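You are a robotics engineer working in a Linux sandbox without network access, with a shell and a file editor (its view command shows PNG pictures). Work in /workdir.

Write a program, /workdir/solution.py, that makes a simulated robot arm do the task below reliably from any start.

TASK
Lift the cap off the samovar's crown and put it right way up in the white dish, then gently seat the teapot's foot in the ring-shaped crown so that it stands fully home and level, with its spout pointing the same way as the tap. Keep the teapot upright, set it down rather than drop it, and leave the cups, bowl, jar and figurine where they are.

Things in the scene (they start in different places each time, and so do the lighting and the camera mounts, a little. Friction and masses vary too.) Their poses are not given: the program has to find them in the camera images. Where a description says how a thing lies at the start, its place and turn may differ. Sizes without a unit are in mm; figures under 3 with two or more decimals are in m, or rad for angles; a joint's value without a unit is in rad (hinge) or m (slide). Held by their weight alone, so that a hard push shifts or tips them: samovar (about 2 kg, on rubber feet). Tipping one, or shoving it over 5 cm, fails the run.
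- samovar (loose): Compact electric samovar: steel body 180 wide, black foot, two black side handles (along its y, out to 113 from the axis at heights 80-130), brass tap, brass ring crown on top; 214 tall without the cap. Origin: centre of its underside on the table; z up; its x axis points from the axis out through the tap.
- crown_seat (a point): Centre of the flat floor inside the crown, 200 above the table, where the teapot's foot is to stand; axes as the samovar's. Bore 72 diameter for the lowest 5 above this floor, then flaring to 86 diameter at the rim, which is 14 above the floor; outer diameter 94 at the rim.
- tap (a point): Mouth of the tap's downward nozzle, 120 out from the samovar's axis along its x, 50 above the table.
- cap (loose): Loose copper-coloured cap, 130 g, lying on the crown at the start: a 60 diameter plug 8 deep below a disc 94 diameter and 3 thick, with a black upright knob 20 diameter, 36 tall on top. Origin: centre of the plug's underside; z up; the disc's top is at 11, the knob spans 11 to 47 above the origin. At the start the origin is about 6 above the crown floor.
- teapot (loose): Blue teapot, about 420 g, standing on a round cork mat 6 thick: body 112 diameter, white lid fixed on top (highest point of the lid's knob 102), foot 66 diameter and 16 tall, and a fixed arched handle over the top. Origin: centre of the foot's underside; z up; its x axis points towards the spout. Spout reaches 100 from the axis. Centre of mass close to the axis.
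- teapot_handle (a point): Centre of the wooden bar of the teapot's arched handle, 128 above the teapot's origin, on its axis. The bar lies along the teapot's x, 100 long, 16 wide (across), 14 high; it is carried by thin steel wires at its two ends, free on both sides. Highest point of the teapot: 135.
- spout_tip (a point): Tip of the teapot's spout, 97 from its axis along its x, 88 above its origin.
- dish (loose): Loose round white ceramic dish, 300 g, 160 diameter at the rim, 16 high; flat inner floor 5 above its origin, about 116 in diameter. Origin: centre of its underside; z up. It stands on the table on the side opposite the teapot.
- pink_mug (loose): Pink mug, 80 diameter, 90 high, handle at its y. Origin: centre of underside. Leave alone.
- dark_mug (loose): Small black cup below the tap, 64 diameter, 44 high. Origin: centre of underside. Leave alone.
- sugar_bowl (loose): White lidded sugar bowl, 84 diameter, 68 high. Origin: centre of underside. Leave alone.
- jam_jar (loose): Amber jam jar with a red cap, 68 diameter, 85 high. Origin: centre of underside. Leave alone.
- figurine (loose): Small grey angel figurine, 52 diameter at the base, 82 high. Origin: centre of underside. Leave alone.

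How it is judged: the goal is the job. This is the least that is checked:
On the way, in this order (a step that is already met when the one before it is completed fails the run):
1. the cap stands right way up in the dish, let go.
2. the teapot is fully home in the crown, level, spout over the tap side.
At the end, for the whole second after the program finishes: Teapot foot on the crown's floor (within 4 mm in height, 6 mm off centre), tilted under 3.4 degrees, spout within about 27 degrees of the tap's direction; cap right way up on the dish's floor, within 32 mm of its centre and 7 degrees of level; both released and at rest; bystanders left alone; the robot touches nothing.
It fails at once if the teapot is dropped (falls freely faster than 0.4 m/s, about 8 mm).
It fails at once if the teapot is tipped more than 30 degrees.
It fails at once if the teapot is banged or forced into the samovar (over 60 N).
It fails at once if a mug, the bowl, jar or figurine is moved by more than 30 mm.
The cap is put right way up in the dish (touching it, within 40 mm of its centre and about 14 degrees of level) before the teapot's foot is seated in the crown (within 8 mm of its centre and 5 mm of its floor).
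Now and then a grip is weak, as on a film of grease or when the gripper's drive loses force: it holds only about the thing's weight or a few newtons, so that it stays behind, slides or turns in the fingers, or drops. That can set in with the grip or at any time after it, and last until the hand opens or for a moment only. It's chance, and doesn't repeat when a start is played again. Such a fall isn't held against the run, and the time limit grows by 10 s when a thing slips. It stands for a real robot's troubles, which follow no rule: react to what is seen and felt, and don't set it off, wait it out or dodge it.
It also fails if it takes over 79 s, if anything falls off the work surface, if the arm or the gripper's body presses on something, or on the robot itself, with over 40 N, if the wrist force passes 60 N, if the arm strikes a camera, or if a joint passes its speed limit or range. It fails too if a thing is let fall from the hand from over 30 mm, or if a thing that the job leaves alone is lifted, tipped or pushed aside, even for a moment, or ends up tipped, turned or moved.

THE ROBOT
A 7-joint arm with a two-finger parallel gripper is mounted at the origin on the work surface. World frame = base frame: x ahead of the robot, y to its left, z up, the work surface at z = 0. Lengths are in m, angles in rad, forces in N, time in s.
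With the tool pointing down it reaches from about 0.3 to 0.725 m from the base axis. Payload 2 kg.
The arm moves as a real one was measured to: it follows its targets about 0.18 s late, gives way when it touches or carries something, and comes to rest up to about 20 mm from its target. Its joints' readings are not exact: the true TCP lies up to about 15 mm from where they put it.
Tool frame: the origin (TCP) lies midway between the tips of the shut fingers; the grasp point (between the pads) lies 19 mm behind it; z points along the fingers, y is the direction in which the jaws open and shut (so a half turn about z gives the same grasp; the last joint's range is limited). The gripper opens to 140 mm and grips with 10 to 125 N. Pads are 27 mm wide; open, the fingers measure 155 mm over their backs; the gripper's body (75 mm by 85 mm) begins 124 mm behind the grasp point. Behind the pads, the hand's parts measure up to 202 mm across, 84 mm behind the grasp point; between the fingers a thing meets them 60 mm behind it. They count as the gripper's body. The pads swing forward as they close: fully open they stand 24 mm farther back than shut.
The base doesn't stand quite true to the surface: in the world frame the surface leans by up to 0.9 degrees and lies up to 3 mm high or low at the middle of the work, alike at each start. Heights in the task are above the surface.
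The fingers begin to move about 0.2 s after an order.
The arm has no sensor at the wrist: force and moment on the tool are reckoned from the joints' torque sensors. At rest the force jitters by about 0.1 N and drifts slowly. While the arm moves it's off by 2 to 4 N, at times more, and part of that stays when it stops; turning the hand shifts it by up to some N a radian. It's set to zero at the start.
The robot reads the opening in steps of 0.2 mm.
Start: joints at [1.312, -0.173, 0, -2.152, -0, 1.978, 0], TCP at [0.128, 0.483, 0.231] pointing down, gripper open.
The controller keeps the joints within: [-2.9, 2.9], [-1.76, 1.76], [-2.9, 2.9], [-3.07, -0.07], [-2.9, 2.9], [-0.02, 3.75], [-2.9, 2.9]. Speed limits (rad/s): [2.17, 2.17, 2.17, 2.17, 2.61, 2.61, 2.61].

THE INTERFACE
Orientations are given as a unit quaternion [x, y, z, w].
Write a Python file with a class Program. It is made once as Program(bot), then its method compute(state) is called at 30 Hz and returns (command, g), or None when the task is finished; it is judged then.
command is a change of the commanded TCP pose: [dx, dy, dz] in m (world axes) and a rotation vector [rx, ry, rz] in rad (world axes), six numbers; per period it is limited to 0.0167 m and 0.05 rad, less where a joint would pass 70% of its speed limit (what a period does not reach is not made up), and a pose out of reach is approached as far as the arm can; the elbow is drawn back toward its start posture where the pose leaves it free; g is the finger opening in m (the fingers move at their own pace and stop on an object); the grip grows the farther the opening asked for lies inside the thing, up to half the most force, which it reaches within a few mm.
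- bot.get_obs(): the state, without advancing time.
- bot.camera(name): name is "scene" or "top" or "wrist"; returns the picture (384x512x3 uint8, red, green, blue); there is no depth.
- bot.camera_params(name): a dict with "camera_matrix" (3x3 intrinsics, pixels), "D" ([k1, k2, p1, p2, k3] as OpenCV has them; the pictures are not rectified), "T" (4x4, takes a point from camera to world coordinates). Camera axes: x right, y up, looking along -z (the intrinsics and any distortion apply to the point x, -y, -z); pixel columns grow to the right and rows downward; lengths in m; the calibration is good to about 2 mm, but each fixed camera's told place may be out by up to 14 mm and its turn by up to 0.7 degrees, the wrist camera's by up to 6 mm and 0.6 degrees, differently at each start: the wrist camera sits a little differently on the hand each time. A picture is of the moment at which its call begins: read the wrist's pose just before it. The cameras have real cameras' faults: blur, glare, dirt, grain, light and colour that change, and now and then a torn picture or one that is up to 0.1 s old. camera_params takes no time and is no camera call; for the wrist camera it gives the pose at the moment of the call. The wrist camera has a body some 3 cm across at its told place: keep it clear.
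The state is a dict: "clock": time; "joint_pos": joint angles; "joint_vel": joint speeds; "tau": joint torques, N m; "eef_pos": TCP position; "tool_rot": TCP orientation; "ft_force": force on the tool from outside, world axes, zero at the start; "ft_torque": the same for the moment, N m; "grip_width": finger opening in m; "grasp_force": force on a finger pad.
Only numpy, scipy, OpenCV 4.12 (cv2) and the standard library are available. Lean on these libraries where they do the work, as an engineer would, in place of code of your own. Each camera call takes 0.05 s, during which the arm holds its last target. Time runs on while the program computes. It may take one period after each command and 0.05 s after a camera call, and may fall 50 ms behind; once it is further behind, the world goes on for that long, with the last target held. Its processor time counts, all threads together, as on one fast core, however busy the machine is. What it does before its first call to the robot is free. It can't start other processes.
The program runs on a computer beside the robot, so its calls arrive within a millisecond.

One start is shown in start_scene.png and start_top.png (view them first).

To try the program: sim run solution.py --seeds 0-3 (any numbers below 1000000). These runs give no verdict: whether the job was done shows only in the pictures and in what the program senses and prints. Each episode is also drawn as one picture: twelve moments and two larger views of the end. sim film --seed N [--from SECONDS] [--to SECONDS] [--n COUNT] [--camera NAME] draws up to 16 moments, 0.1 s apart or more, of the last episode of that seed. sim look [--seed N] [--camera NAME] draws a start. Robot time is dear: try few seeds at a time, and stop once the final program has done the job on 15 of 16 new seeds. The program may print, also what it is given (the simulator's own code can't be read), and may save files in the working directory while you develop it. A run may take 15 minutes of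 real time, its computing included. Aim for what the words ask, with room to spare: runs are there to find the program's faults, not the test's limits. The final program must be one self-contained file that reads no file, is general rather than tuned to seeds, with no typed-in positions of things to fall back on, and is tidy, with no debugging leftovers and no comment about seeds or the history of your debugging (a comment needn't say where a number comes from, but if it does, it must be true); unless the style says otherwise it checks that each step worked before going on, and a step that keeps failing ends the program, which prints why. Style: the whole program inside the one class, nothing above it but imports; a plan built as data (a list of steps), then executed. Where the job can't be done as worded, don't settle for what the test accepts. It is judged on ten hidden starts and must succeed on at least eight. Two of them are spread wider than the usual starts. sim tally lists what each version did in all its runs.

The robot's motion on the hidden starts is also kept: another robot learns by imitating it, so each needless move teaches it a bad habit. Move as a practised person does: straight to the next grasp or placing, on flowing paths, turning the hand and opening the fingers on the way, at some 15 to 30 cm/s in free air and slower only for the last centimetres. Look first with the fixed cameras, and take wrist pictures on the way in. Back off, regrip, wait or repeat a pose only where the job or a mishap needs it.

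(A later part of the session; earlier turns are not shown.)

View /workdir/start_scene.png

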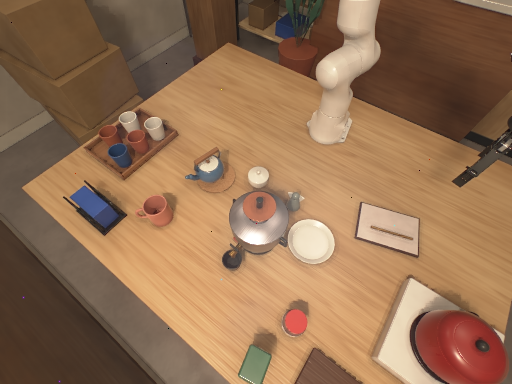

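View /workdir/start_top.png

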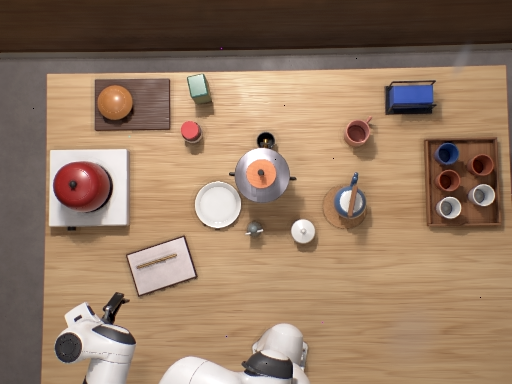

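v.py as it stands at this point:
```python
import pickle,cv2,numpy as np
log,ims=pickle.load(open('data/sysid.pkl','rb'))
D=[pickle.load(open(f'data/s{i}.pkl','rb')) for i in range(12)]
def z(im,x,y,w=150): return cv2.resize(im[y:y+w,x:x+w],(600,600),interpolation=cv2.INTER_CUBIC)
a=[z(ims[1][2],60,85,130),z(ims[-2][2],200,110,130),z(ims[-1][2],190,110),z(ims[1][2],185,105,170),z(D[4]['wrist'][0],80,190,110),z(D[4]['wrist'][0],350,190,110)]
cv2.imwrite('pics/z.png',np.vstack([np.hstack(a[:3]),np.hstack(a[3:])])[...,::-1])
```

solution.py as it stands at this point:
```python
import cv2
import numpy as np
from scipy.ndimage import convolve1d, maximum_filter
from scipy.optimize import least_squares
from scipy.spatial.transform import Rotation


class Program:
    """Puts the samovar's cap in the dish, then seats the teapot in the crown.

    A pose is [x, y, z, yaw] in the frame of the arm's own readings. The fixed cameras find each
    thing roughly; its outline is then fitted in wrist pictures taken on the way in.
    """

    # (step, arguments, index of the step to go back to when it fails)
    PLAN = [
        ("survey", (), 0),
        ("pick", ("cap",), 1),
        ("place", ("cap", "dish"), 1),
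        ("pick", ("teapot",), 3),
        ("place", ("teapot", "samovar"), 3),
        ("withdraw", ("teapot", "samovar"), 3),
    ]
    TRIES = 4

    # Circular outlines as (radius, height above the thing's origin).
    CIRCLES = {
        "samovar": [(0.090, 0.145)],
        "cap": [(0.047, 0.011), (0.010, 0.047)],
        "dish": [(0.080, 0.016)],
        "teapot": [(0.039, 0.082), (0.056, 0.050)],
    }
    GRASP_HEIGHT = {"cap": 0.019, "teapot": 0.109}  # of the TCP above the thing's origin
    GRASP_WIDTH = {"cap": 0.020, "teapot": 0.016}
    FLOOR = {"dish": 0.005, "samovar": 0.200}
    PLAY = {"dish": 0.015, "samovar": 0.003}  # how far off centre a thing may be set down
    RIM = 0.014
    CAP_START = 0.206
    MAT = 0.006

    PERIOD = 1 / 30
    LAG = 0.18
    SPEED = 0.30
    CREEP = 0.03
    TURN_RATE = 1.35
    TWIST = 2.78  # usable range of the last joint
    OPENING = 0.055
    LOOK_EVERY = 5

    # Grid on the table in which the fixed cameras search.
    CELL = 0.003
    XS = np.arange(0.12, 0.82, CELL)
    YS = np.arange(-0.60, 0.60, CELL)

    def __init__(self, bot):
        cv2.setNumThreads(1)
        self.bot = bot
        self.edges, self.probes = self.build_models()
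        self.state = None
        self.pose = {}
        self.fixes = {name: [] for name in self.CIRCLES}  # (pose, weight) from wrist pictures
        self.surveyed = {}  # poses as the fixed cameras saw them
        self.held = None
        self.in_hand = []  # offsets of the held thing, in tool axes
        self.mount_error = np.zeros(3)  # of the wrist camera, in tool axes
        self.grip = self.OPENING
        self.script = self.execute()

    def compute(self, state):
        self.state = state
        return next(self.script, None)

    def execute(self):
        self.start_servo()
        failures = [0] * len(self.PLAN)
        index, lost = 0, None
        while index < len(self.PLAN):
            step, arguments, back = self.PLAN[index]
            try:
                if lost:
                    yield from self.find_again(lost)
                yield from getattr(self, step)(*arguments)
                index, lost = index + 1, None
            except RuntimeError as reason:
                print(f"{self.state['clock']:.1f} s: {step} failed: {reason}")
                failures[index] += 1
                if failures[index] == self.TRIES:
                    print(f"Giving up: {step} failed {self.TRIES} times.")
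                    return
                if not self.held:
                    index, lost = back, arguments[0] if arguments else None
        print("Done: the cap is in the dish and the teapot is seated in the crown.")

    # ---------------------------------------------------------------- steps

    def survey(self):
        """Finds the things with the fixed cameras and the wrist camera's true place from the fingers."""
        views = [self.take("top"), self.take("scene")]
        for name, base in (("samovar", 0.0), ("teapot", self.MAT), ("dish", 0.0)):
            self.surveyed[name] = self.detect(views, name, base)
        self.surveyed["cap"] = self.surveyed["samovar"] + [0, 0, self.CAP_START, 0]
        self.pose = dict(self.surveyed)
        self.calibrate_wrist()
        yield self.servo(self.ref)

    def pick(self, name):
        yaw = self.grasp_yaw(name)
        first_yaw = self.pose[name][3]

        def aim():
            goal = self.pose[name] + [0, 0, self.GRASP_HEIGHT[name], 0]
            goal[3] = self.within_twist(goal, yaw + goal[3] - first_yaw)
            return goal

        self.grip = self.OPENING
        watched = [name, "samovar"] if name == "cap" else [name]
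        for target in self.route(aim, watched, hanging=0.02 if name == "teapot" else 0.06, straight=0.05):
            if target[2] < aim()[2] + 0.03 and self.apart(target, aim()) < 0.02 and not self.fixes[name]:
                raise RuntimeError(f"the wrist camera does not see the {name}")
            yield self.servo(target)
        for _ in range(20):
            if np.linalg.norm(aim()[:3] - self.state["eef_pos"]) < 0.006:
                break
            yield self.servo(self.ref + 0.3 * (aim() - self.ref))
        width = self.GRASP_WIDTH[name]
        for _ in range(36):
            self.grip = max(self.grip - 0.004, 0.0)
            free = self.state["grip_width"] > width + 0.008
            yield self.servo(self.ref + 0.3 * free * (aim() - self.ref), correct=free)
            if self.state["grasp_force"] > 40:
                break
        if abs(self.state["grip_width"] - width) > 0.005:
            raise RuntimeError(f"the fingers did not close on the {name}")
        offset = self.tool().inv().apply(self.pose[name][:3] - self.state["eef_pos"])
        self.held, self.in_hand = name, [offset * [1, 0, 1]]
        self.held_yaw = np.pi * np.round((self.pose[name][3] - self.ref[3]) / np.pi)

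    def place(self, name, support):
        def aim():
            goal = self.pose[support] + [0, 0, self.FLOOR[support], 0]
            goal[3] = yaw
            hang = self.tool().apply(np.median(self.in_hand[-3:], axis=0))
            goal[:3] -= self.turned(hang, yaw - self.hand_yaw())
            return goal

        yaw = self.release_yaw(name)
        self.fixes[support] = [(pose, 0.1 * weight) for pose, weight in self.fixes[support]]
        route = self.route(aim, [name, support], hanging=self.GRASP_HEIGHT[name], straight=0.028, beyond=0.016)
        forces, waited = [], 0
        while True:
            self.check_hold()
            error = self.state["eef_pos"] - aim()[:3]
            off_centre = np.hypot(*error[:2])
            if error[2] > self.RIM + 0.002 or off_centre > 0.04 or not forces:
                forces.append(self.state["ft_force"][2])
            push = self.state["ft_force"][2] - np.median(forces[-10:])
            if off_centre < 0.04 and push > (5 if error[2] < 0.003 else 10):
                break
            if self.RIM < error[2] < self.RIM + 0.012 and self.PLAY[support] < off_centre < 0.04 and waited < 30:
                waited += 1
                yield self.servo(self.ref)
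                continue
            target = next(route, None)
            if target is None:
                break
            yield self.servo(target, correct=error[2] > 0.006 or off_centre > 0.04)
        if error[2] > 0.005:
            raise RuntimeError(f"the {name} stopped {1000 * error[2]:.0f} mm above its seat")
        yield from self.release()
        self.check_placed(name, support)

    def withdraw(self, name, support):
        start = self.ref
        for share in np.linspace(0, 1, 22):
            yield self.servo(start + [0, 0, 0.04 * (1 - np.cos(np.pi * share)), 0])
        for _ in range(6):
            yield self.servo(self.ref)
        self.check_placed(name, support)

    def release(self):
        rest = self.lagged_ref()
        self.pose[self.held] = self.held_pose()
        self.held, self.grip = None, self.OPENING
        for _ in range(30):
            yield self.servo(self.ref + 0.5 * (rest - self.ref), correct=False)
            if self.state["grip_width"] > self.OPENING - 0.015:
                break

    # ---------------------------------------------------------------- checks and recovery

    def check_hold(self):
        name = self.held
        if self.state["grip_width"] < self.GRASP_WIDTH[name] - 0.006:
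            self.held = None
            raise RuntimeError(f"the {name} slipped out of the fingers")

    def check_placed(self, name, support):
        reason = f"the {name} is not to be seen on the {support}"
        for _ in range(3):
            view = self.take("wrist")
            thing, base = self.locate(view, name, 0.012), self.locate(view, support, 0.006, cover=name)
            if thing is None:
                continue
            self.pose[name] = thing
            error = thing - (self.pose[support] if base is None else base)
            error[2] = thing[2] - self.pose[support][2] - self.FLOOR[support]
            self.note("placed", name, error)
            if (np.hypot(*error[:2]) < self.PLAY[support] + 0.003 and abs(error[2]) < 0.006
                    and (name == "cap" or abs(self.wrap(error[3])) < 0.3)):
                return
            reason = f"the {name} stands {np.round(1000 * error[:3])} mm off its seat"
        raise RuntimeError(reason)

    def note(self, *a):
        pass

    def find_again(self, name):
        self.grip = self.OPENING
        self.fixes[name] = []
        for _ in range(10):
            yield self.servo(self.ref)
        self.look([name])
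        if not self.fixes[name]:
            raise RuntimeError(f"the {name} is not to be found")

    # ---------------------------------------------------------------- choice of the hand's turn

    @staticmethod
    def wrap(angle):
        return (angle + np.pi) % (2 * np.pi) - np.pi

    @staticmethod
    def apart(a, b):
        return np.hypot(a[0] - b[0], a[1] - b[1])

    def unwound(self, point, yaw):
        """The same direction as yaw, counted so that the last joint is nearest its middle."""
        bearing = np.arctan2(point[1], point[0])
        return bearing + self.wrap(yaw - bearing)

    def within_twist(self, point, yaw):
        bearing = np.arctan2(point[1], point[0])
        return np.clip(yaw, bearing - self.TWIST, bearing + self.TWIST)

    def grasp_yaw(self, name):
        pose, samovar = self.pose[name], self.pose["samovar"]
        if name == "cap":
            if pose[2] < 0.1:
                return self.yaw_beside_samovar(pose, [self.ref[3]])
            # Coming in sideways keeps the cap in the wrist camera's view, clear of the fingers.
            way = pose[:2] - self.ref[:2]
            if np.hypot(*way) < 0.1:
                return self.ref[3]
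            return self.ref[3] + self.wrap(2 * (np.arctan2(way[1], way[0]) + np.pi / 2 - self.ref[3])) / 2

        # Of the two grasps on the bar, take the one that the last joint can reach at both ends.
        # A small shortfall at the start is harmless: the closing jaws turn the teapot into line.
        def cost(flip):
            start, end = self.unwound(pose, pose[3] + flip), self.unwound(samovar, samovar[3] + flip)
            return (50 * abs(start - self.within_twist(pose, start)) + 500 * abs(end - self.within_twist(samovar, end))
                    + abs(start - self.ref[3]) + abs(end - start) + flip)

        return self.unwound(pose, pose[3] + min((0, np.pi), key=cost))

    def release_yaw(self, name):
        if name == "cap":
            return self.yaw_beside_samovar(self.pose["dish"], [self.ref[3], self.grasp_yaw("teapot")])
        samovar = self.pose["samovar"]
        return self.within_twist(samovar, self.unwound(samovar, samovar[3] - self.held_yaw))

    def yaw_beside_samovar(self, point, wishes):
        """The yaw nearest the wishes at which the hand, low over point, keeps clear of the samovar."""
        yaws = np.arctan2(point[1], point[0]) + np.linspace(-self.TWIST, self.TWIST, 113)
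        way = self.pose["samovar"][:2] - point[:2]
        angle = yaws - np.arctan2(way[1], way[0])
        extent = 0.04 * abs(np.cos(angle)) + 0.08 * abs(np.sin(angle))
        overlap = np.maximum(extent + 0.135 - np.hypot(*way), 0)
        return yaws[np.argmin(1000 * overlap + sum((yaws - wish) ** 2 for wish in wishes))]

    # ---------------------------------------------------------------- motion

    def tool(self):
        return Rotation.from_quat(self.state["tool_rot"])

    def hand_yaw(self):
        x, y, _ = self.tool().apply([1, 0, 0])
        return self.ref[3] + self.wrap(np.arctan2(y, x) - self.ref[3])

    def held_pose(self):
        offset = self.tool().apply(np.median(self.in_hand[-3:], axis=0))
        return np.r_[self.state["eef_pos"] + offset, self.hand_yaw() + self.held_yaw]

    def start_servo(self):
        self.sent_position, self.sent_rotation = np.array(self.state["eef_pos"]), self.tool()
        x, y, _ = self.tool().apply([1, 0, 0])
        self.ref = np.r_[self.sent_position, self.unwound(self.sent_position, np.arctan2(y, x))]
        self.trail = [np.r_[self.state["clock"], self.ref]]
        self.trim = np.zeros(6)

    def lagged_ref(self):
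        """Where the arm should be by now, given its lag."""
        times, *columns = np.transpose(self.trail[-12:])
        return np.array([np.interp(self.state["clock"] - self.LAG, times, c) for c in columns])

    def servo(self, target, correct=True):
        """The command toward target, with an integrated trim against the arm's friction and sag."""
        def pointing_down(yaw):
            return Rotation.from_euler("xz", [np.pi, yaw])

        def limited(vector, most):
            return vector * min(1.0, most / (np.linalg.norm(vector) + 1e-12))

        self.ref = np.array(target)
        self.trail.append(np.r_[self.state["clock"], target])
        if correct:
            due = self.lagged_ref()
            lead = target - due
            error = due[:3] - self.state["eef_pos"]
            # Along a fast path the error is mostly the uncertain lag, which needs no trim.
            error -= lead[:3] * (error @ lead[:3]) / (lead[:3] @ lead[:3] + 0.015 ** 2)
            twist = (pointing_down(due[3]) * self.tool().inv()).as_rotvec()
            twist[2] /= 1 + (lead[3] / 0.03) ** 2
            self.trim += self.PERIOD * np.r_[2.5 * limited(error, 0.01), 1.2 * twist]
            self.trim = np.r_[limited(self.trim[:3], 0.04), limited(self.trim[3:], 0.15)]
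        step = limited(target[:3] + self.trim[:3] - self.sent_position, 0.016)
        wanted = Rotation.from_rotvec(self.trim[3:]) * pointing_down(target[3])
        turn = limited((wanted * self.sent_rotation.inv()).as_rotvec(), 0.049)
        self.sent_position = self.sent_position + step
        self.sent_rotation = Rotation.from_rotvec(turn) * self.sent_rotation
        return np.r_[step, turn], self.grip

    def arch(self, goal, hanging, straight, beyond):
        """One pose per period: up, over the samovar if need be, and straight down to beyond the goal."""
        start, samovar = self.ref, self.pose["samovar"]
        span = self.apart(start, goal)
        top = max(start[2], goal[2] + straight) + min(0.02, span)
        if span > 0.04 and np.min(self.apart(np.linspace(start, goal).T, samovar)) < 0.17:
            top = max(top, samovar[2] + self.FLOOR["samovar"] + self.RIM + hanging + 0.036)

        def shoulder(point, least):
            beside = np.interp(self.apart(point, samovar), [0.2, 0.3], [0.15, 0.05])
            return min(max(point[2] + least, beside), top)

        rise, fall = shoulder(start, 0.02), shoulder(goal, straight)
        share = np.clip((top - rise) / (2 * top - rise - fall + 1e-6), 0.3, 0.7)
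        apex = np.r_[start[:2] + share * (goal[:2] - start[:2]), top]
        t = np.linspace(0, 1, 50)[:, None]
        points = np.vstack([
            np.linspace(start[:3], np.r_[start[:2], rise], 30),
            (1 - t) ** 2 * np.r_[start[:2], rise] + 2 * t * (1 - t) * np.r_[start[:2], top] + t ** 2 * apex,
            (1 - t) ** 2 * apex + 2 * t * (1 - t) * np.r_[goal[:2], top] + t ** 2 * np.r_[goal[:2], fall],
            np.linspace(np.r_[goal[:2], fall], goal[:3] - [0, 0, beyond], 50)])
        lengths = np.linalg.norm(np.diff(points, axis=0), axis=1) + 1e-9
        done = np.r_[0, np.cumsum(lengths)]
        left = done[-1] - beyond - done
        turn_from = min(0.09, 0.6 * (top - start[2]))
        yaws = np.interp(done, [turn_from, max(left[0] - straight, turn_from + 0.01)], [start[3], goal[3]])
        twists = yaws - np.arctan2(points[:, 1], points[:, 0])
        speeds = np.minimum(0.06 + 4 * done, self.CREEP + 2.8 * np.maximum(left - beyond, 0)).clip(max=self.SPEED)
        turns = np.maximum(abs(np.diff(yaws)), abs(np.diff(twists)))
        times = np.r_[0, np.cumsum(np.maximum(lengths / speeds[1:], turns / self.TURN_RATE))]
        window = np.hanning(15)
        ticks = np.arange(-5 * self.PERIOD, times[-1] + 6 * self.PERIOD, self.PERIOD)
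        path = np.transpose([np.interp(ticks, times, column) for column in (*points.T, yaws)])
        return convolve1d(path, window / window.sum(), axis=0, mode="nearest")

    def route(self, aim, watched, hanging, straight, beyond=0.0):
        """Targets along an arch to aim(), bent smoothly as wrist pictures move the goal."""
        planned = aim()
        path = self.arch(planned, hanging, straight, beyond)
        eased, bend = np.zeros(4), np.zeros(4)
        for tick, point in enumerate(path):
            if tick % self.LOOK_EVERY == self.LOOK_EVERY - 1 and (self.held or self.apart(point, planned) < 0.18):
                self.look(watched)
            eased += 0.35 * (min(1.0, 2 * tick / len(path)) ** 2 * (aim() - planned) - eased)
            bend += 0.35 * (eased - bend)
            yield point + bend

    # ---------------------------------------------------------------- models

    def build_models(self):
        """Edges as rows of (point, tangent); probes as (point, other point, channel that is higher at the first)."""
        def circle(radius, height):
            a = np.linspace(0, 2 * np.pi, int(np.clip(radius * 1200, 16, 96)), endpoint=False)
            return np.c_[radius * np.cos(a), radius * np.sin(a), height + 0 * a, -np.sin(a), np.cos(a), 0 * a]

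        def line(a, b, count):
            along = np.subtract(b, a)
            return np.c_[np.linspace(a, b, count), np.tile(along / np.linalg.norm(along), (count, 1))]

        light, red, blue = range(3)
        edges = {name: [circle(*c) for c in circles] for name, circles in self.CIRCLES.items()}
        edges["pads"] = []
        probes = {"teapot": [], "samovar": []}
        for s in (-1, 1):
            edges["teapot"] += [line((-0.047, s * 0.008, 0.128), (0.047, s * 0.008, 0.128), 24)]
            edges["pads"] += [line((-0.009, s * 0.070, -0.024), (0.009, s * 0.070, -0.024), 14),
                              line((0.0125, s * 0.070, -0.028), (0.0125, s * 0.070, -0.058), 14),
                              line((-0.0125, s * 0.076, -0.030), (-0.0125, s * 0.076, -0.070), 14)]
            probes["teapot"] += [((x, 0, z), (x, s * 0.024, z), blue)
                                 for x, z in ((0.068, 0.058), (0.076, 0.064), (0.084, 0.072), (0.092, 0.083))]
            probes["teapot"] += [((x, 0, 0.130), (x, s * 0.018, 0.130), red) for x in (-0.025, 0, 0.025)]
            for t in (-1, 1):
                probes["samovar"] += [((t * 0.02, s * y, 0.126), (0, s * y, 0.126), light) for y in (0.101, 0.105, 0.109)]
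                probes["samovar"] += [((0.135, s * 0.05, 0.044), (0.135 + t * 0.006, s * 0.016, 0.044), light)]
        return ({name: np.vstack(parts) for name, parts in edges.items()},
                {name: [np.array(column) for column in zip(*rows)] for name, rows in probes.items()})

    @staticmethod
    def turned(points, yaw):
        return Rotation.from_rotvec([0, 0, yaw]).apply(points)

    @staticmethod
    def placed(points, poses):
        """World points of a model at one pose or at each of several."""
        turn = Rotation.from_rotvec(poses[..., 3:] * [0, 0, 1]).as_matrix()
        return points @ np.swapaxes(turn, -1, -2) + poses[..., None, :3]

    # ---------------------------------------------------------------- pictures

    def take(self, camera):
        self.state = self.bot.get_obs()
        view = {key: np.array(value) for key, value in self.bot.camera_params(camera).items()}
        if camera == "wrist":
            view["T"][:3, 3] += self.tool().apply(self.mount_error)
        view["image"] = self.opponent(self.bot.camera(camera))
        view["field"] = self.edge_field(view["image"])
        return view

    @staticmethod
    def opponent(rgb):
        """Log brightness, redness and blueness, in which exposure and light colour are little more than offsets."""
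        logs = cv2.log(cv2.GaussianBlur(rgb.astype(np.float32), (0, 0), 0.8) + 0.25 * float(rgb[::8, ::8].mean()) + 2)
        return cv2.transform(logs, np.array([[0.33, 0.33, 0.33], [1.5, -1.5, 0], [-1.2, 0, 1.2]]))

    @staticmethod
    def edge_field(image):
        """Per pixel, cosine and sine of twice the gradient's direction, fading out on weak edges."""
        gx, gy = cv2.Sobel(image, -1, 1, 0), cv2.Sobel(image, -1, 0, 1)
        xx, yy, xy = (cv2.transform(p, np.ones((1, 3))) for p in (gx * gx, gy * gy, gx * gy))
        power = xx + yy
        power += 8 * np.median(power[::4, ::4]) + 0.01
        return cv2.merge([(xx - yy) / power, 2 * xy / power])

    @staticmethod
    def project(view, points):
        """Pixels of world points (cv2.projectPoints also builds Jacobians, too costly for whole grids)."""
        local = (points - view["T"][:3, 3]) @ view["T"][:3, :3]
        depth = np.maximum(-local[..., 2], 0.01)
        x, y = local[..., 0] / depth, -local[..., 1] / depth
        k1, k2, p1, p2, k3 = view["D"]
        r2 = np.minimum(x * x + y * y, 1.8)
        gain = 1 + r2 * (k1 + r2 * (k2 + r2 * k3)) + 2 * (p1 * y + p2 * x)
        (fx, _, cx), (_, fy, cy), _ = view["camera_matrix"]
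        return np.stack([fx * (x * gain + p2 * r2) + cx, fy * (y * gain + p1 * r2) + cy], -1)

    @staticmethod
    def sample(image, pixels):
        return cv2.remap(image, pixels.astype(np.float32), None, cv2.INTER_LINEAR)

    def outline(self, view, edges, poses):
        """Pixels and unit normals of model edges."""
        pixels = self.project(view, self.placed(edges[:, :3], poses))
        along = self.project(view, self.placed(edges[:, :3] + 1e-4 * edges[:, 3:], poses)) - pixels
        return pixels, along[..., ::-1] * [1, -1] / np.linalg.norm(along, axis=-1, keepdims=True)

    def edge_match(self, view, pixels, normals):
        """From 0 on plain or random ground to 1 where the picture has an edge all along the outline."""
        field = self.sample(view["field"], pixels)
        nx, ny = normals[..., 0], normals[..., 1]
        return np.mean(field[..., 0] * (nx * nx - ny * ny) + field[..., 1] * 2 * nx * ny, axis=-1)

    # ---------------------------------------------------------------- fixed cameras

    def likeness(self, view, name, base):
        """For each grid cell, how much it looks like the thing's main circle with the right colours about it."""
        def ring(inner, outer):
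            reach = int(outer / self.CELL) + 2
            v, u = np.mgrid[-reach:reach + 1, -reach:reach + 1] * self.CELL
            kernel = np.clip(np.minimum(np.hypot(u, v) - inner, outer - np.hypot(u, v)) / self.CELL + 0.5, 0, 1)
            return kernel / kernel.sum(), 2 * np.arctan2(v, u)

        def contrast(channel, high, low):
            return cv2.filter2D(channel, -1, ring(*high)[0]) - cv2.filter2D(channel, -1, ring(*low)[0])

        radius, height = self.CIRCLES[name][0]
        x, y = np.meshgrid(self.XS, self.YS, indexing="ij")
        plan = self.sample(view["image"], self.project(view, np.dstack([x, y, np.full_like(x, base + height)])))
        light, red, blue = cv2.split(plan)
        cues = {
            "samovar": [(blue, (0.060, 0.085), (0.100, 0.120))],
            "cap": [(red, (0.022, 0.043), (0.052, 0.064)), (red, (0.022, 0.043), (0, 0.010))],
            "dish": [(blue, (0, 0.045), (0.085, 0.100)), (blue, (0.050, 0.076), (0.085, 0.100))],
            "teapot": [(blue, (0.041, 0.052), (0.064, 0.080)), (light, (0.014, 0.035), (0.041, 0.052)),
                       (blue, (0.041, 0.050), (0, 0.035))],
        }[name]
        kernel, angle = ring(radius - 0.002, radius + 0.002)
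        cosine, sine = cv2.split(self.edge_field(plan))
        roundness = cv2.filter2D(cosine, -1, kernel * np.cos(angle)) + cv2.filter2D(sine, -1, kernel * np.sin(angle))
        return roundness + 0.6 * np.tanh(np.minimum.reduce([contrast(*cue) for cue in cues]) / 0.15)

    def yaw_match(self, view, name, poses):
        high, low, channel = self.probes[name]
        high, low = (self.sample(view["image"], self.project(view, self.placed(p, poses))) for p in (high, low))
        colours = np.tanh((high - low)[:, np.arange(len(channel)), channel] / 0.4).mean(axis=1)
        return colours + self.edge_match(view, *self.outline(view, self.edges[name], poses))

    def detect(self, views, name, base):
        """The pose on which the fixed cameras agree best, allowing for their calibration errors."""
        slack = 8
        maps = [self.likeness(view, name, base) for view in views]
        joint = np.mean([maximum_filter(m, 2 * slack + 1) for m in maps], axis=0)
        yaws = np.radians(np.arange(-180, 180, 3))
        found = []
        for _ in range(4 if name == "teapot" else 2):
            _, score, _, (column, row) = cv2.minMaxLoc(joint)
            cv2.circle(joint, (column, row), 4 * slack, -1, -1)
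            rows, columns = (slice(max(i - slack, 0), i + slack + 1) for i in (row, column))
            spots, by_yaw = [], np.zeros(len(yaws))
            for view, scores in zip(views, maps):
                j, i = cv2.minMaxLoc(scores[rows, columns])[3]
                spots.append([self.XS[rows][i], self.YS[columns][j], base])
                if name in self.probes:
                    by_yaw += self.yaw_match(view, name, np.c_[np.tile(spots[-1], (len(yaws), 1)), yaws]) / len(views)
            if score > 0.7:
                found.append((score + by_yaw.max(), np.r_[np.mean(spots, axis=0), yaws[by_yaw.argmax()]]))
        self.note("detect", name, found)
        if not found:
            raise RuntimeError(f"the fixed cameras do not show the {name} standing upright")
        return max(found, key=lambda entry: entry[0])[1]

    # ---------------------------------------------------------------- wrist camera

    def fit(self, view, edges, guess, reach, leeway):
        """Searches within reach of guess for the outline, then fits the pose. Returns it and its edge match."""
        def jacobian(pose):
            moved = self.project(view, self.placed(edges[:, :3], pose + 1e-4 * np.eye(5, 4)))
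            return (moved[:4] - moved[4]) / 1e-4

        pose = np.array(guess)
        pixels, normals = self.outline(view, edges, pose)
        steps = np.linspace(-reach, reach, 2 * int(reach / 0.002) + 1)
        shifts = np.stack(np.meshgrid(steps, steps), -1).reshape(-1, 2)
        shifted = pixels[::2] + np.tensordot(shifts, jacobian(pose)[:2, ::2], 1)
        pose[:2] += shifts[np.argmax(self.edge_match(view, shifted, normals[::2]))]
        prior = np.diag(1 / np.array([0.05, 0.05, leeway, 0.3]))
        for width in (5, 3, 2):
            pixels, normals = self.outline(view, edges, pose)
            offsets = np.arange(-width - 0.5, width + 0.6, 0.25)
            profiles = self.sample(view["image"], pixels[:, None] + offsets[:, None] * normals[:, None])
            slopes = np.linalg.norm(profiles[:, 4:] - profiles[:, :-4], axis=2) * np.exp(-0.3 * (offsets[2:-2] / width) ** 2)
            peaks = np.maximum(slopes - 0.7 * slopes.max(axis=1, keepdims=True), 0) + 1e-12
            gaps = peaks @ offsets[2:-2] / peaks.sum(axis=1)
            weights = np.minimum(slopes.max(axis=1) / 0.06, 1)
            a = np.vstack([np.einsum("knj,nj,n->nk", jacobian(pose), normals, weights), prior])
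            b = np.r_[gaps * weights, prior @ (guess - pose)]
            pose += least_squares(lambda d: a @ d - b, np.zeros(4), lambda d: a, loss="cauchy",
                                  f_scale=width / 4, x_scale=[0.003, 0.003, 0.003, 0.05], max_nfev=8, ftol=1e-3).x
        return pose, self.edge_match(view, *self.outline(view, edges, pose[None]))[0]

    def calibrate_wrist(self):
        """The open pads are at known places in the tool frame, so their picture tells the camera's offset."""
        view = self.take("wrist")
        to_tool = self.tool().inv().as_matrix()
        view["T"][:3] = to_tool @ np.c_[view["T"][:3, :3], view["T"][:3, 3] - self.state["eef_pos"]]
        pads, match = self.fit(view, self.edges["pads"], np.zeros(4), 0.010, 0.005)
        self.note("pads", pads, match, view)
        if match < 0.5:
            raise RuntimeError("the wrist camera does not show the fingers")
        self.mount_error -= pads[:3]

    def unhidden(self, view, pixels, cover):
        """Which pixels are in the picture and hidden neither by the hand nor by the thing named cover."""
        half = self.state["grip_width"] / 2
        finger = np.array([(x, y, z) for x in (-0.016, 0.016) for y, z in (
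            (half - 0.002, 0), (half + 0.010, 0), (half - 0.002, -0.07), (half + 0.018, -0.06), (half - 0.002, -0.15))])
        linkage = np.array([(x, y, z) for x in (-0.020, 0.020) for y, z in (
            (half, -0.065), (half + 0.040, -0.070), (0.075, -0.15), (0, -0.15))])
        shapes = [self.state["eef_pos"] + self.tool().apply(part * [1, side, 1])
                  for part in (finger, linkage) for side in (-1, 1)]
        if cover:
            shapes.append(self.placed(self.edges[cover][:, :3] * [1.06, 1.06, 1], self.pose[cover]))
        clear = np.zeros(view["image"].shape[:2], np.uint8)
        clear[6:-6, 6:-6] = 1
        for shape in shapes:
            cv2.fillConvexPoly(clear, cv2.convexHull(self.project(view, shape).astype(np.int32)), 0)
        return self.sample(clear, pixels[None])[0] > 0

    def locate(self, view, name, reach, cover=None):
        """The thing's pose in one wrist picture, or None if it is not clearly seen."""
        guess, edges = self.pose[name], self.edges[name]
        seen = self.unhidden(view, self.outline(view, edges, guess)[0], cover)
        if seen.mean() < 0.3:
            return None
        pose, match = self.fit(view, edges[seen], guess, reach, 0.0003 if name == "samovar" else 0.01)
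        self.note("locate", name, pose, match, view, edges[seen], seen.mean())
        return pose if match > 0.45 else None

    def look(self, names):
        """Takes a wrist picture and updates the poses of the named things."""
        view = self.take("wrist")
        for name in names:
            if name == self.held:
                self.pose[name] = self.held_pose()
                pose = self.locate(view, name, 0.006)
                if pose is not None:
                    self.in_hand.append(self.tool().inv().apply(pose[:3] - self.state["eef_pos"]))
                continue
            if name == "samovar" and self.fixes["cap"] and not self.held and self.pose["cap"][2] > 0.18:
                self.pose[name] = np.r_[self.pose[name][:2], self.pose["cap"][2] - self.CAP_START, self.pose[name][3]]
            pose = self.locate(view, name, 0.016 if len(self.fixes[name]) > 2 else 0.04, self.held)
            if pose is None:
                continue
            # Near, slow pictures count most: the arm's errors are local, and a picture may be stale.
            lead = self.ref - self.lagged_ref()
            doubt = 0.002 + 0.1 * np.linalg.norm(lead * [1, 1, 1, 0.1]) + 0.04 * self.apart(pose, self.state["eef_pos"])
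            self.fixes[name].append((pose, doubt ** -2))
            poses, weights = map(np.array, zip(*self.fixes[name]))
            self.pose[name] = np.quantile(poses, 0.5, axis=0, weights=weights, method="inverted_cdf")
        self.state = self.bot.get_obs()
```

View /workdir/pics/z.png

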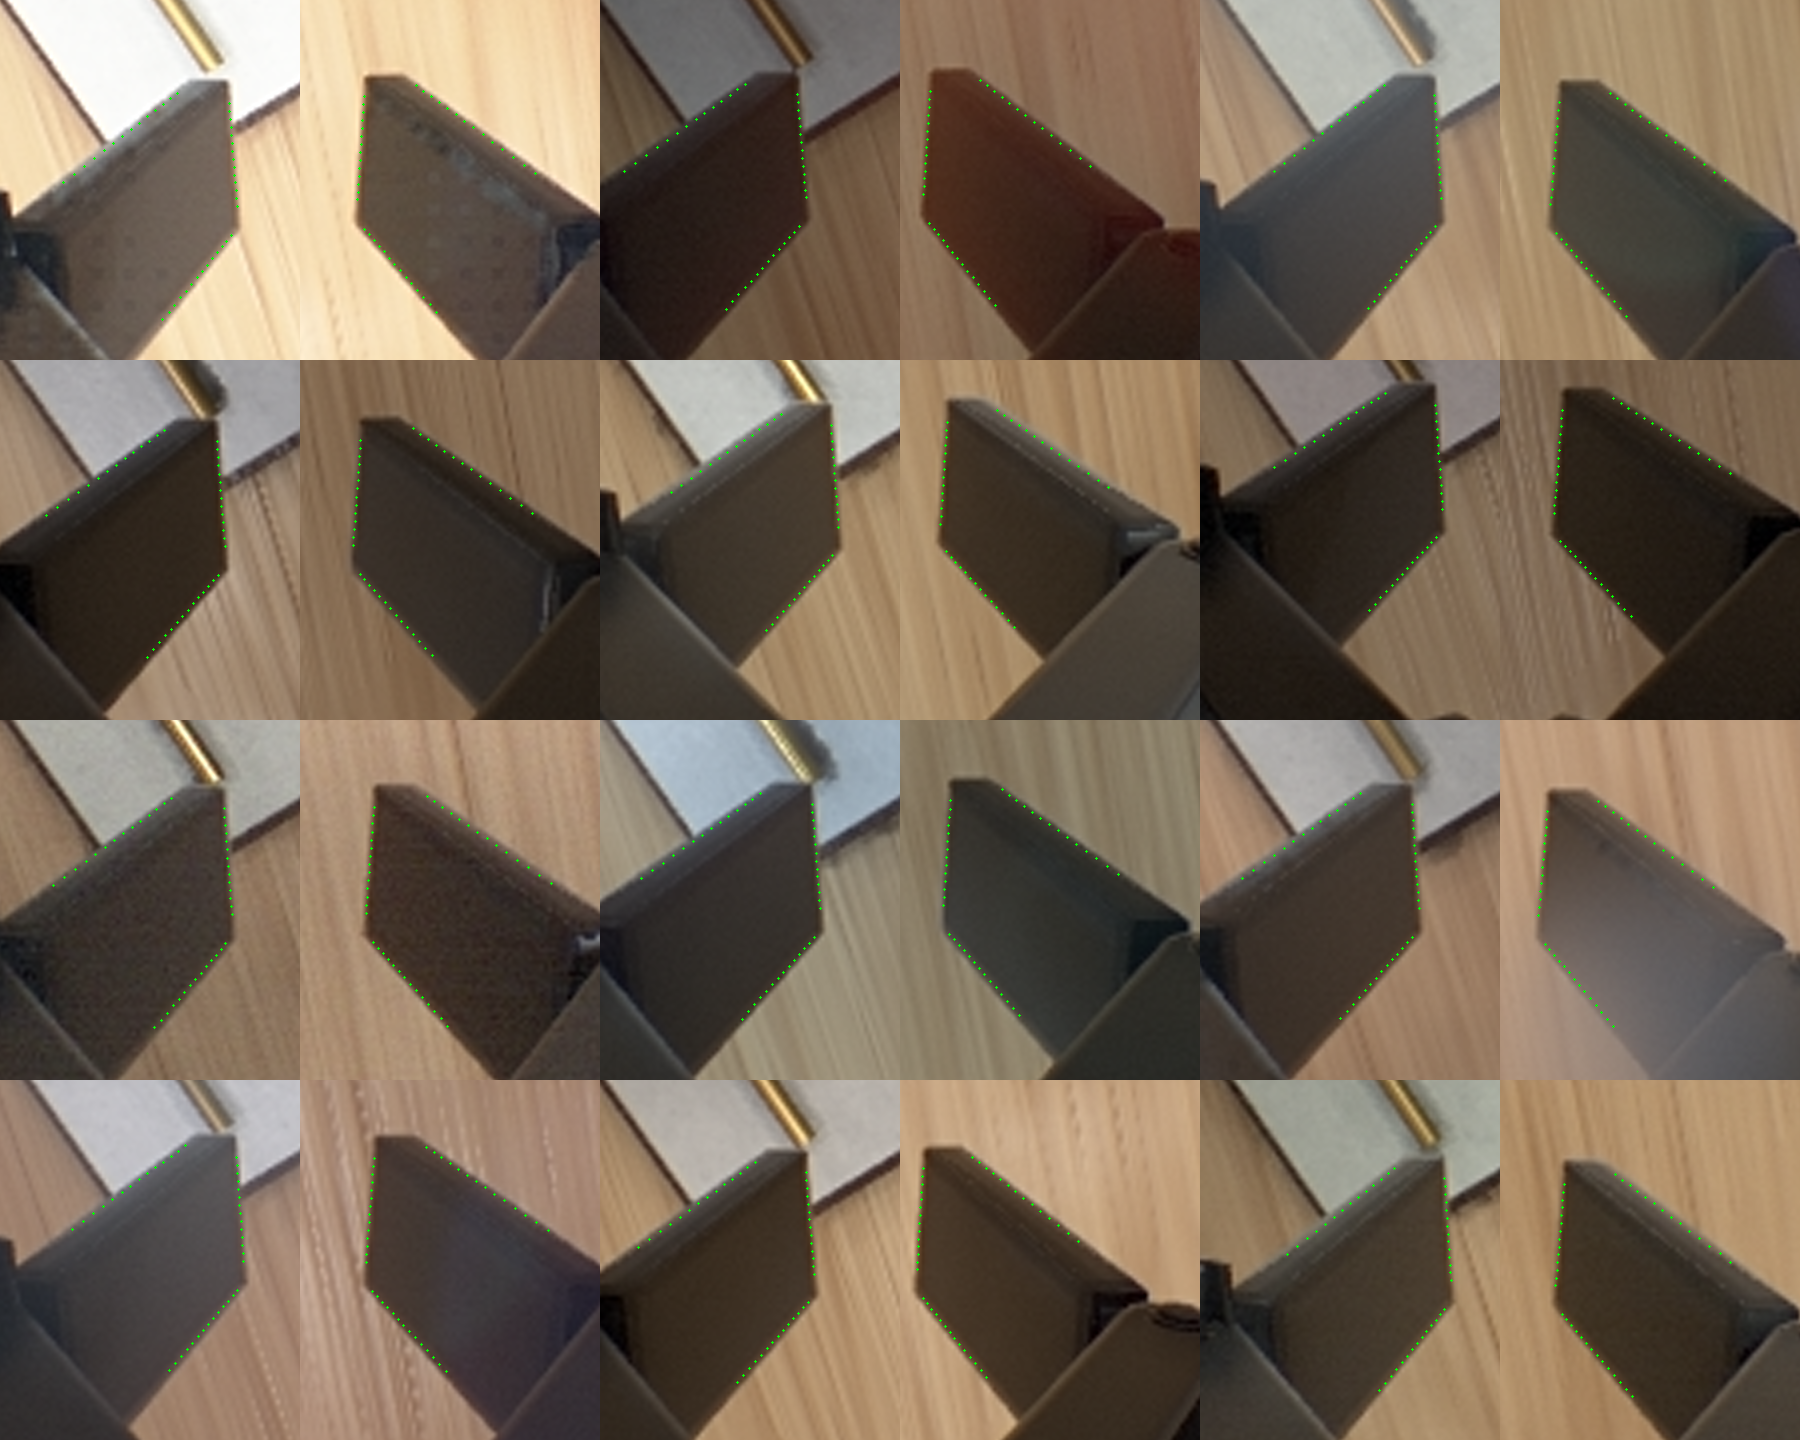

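```bash
cd /workdir; python3 - <<'E'
s=open('solution.py').read()
s=s.replace('''        view["image"] = self.opponent(self.bot.camera(camera))
''','''        rgb = cv2.GaussianBlur(self.bot.camera(camera).astype(np.float32), (0, 0), 0.8)
        view["rgb"] = rgb / (float(rgb[::8, ::8].mean()) + 8)
        view["image"] = self.opponent(view["rgb"])
''')
s=s.replace('''        logs = cv2.log(cv2.GaussianBlur(rgb.astype(np.float32), (0, 0), 0.8) + 0.25 * float(rgb[::8, ::8].mean()) + 2)
        return cv2.transform(logs,''','''        return cv2.transform(cv2.log(rgb + 0.25),''')
s=s.replace('profiles = self.sample(view["image"]','profiles = self.sample(view["rgb"]')
import re
s=re.sub(r' *self\.note\(.*\n','',s); s=s.replace('''    def note(self, *a):
        pass

''','')
open('solution.py','w').write(s)
E
cat > wrap.txt <<'E'

import pickle, time, os
Base = Program
class Tap:
    def __init__(s, bot): s.b = bot; s.pics = []
    def get_obs(s): s.st = s.b.get_obs(); return s.st
    def camera_params(s, n): return s.b.camera_params(n)
    def camera(s, n):
        im = s.b.camera(n); s.pics.append(dict(cam=n, im=im, st=s.st, fits=[])); return im
class Program(Base):
    def __init__(s, bot):
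        Base.__init__(s, Tap(bot)); s.log = []; s.cur = 'pads'; s.ev = []
    def take(s, c):
        v = Base.take(s, c); s.bot.pics[-1].update({k: v[k].copy() for k in ('T', 'D', 'camera_matrix')}, held=s.held); return v
    def locate(s, view, name, *a, **k):
        s.cur = name; return Base.locate(s, view, name, *a, **k)
    def fit(s, view, edges, guess, *a, **k):
        r = Base.fit(s, view, edges, guess, *a, **k); s.bot.pics[-1]['fits'].append((s.cur, edges, np.array(guess), r[0].copy(), r[1])); return r
    def compute(s, st):
        r = Base.compute(s, st)
        g = s.script; names = []
        while g is not None and hasattr(g, 'gi_code'): names.append(g.gi_code.co_name); g = g.gi_yieldfrom
        s.log.append(dict(st=s.state, ref=s.ref.copy(), due=s.lagged_ref(), trim=s.trim.copy(), g=s.grip, held=s.held, step='/'.join(names[1:]), pose=dict(s.pose), hp=s.held_pose() if s.held else None))
        if r is None:
            fn = 'data/r_%s.pkl' % os.urandom(4).hex(); pickle.dump((s.log, s.bot.pics), open(fn, 'wb')); print('LOG', fn)
        return r
E
cat > go.py <<'E'
import sys,subprocess,re,os
open('dev.py','w').write(open('solution.py').read()+open('wrap.txt').read())
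o=subprocess.run(['sim','run','dev.py','--seeds',sys.argv[1]],capture_output=True,text=True); 
for l in (o.stdout+o.stderr).splitlines():
    m=re.match(r'seed (\d+):',l)
    if m: seed=m[1]
    m=re.search(r'LOG (\S+)',l)
    if m: os.rename(m[1],f'data/r{seed}.pkl')
    elif 'printed:' not in l: print(l.replace("(forces smoothed over 0.04 s; joint_speed as a share of its limit)",""))
E
cat > an.py <<'E'
import sys,pickle,cv2,numpy as np
from solution import Program
from scipy.spatial.transform import Rotation as R
np.set_printoptions(linewidth=220,formatter={'float':lambda x:'%6.1f'%x})
log,pics=pickle.load(open(f'data/r{sys.argv[1]}.pkl','rb')); P=Program(None); mode=sys.argv[2]
t0,t1=(float(sys.argv[3]),float(sys.argv[4])) if len(sys.argv)>3 else (0,99); k=int(sys.argv[5]) if len(sys.argv)>5 else 4
S=[1e3,1e3,1e3,57.3]
if 'l' in mode:
  for e in [e for e in log if t0<=e['st']['clock']<=t1][::k]:
    st=e['st']; print('%5.2f %-14s'%(st['clock'],e['step'][:14]),st['eef_pos']*1e3,'err',(st['eef_pos']-e['due'][:3])*1e3,'tilt',R.from_quat(st['tool_rot']).apply([0,0,57.3])[:2],'F',st['ft_force'],'g %.0f %.1f %.0fN q7 %.2f'%(e['g']*1e3,st['grip_width']*1e3,st['grasp_force'],st['joint_pos'][6]))
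pics=[p for p in pics if t0<=p['st']['clock']<=t1]
if 'f' in mode:
  for p in pics:
    for n,ed,g,r,m in p['fits']:
        st=p['st']; print('%5.2f %-8s'%(st['clock'],n),r*S,'m %.2f n %3d'%(m,len(ed)),'tool',R.from_quat(st['tool_rot']).inv().apply(r[:3]-st['eef_pos'])*1e3,'H' if p['held']==n else '')
if 'p' in mode:
  out=[]
  for i in np.unique(np.linspace(0,len(pics)-1,12).astype(int)):
    p=pics[i]; im=p['im'].copy()
    for n,ed,g,r,m in p['fits']:
        if n!='pads':
            for u in P.outline(p,ed,r)[0]: cv2.circle(im,tuple(np.round(u*16).astype(int)),8,(0,255,0) if m>.45 else (255,0,0),-1,cv2.LINE_AA,4)
    cv2.putText(im,'%.2f'%p['st']['clock'],(5,20),0,.6,(255,255,0),2); out.append(im)
  out+=[out[0]*0]*(-len(out)%3)
  cv2.imwrite('pics/z.png',np.vstack([np.hstack(out[r:r+3]) for r in range(0,len(out),3)])[...,::-1])
E
python3 go.py 10 && python3 an.py 10 lfp 0 99 5
```

View /workdir/pics/z.png

```text
seed 10: stopped at 43.52 s: the program stopped with an error, or used up its computing time (43.52 s, 0.22 s of it while the program computed)
  peaks : {'wrist_N': 11.77, 'joint_speed': 0.4}
    Traceback (most recent call last):
      File "/workdir/dev.py", line 639, in compute
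        fn = 'data/r_%s.pkl' % os.urandom(4).hex(); pickle.dump((s.log, s.bot.pics), open(fn, 'wb')); print('LOG', fn)
                                                    ~~~~~~~~~~~^^^^^^^^^^^^^^^^^^^^^^^^^^^^^^^^^^^^^
    OSError: [Errno 27] File too large
    10.3 s: place failed: the cap stopped 6 mm above its seat
    24.3 s: withdraw failed: the teapot stands [-0.  1. -6.] mm off its seat
    29.6 s: place failed: the teapot stands [-2.  1. -7.] mm off its seat
    32.9 s: place failed: the teapot stands [-2.  1. -7.] mm off its seat
    38.2 s: place failed: the teapot stands [-1.  1. -8.] mm off its seat
    43.5 s: place failed: the teapot stands [-2.  2. -8.] mm off its seat
    Giving up: place failed 4 times.
seed 10 drawn, picture: /workdir/pics/film_14_10.png
1 run
Traceback (most recent call last):
  File "/workdir/an.py", line 5, in <module>
    log,pics=pickle.load(open(f'data/r{sys.argv[1]}.pkl','rb')); P=Program(None); mode=sys.argv[2]
                         ~~~~^^^^^^^^^^^^^^^^^^^^^^^^^^^^^^^^^
FileNotFoundError: [Errno 2] No such file or directory: 'data/r10.pkl'
```

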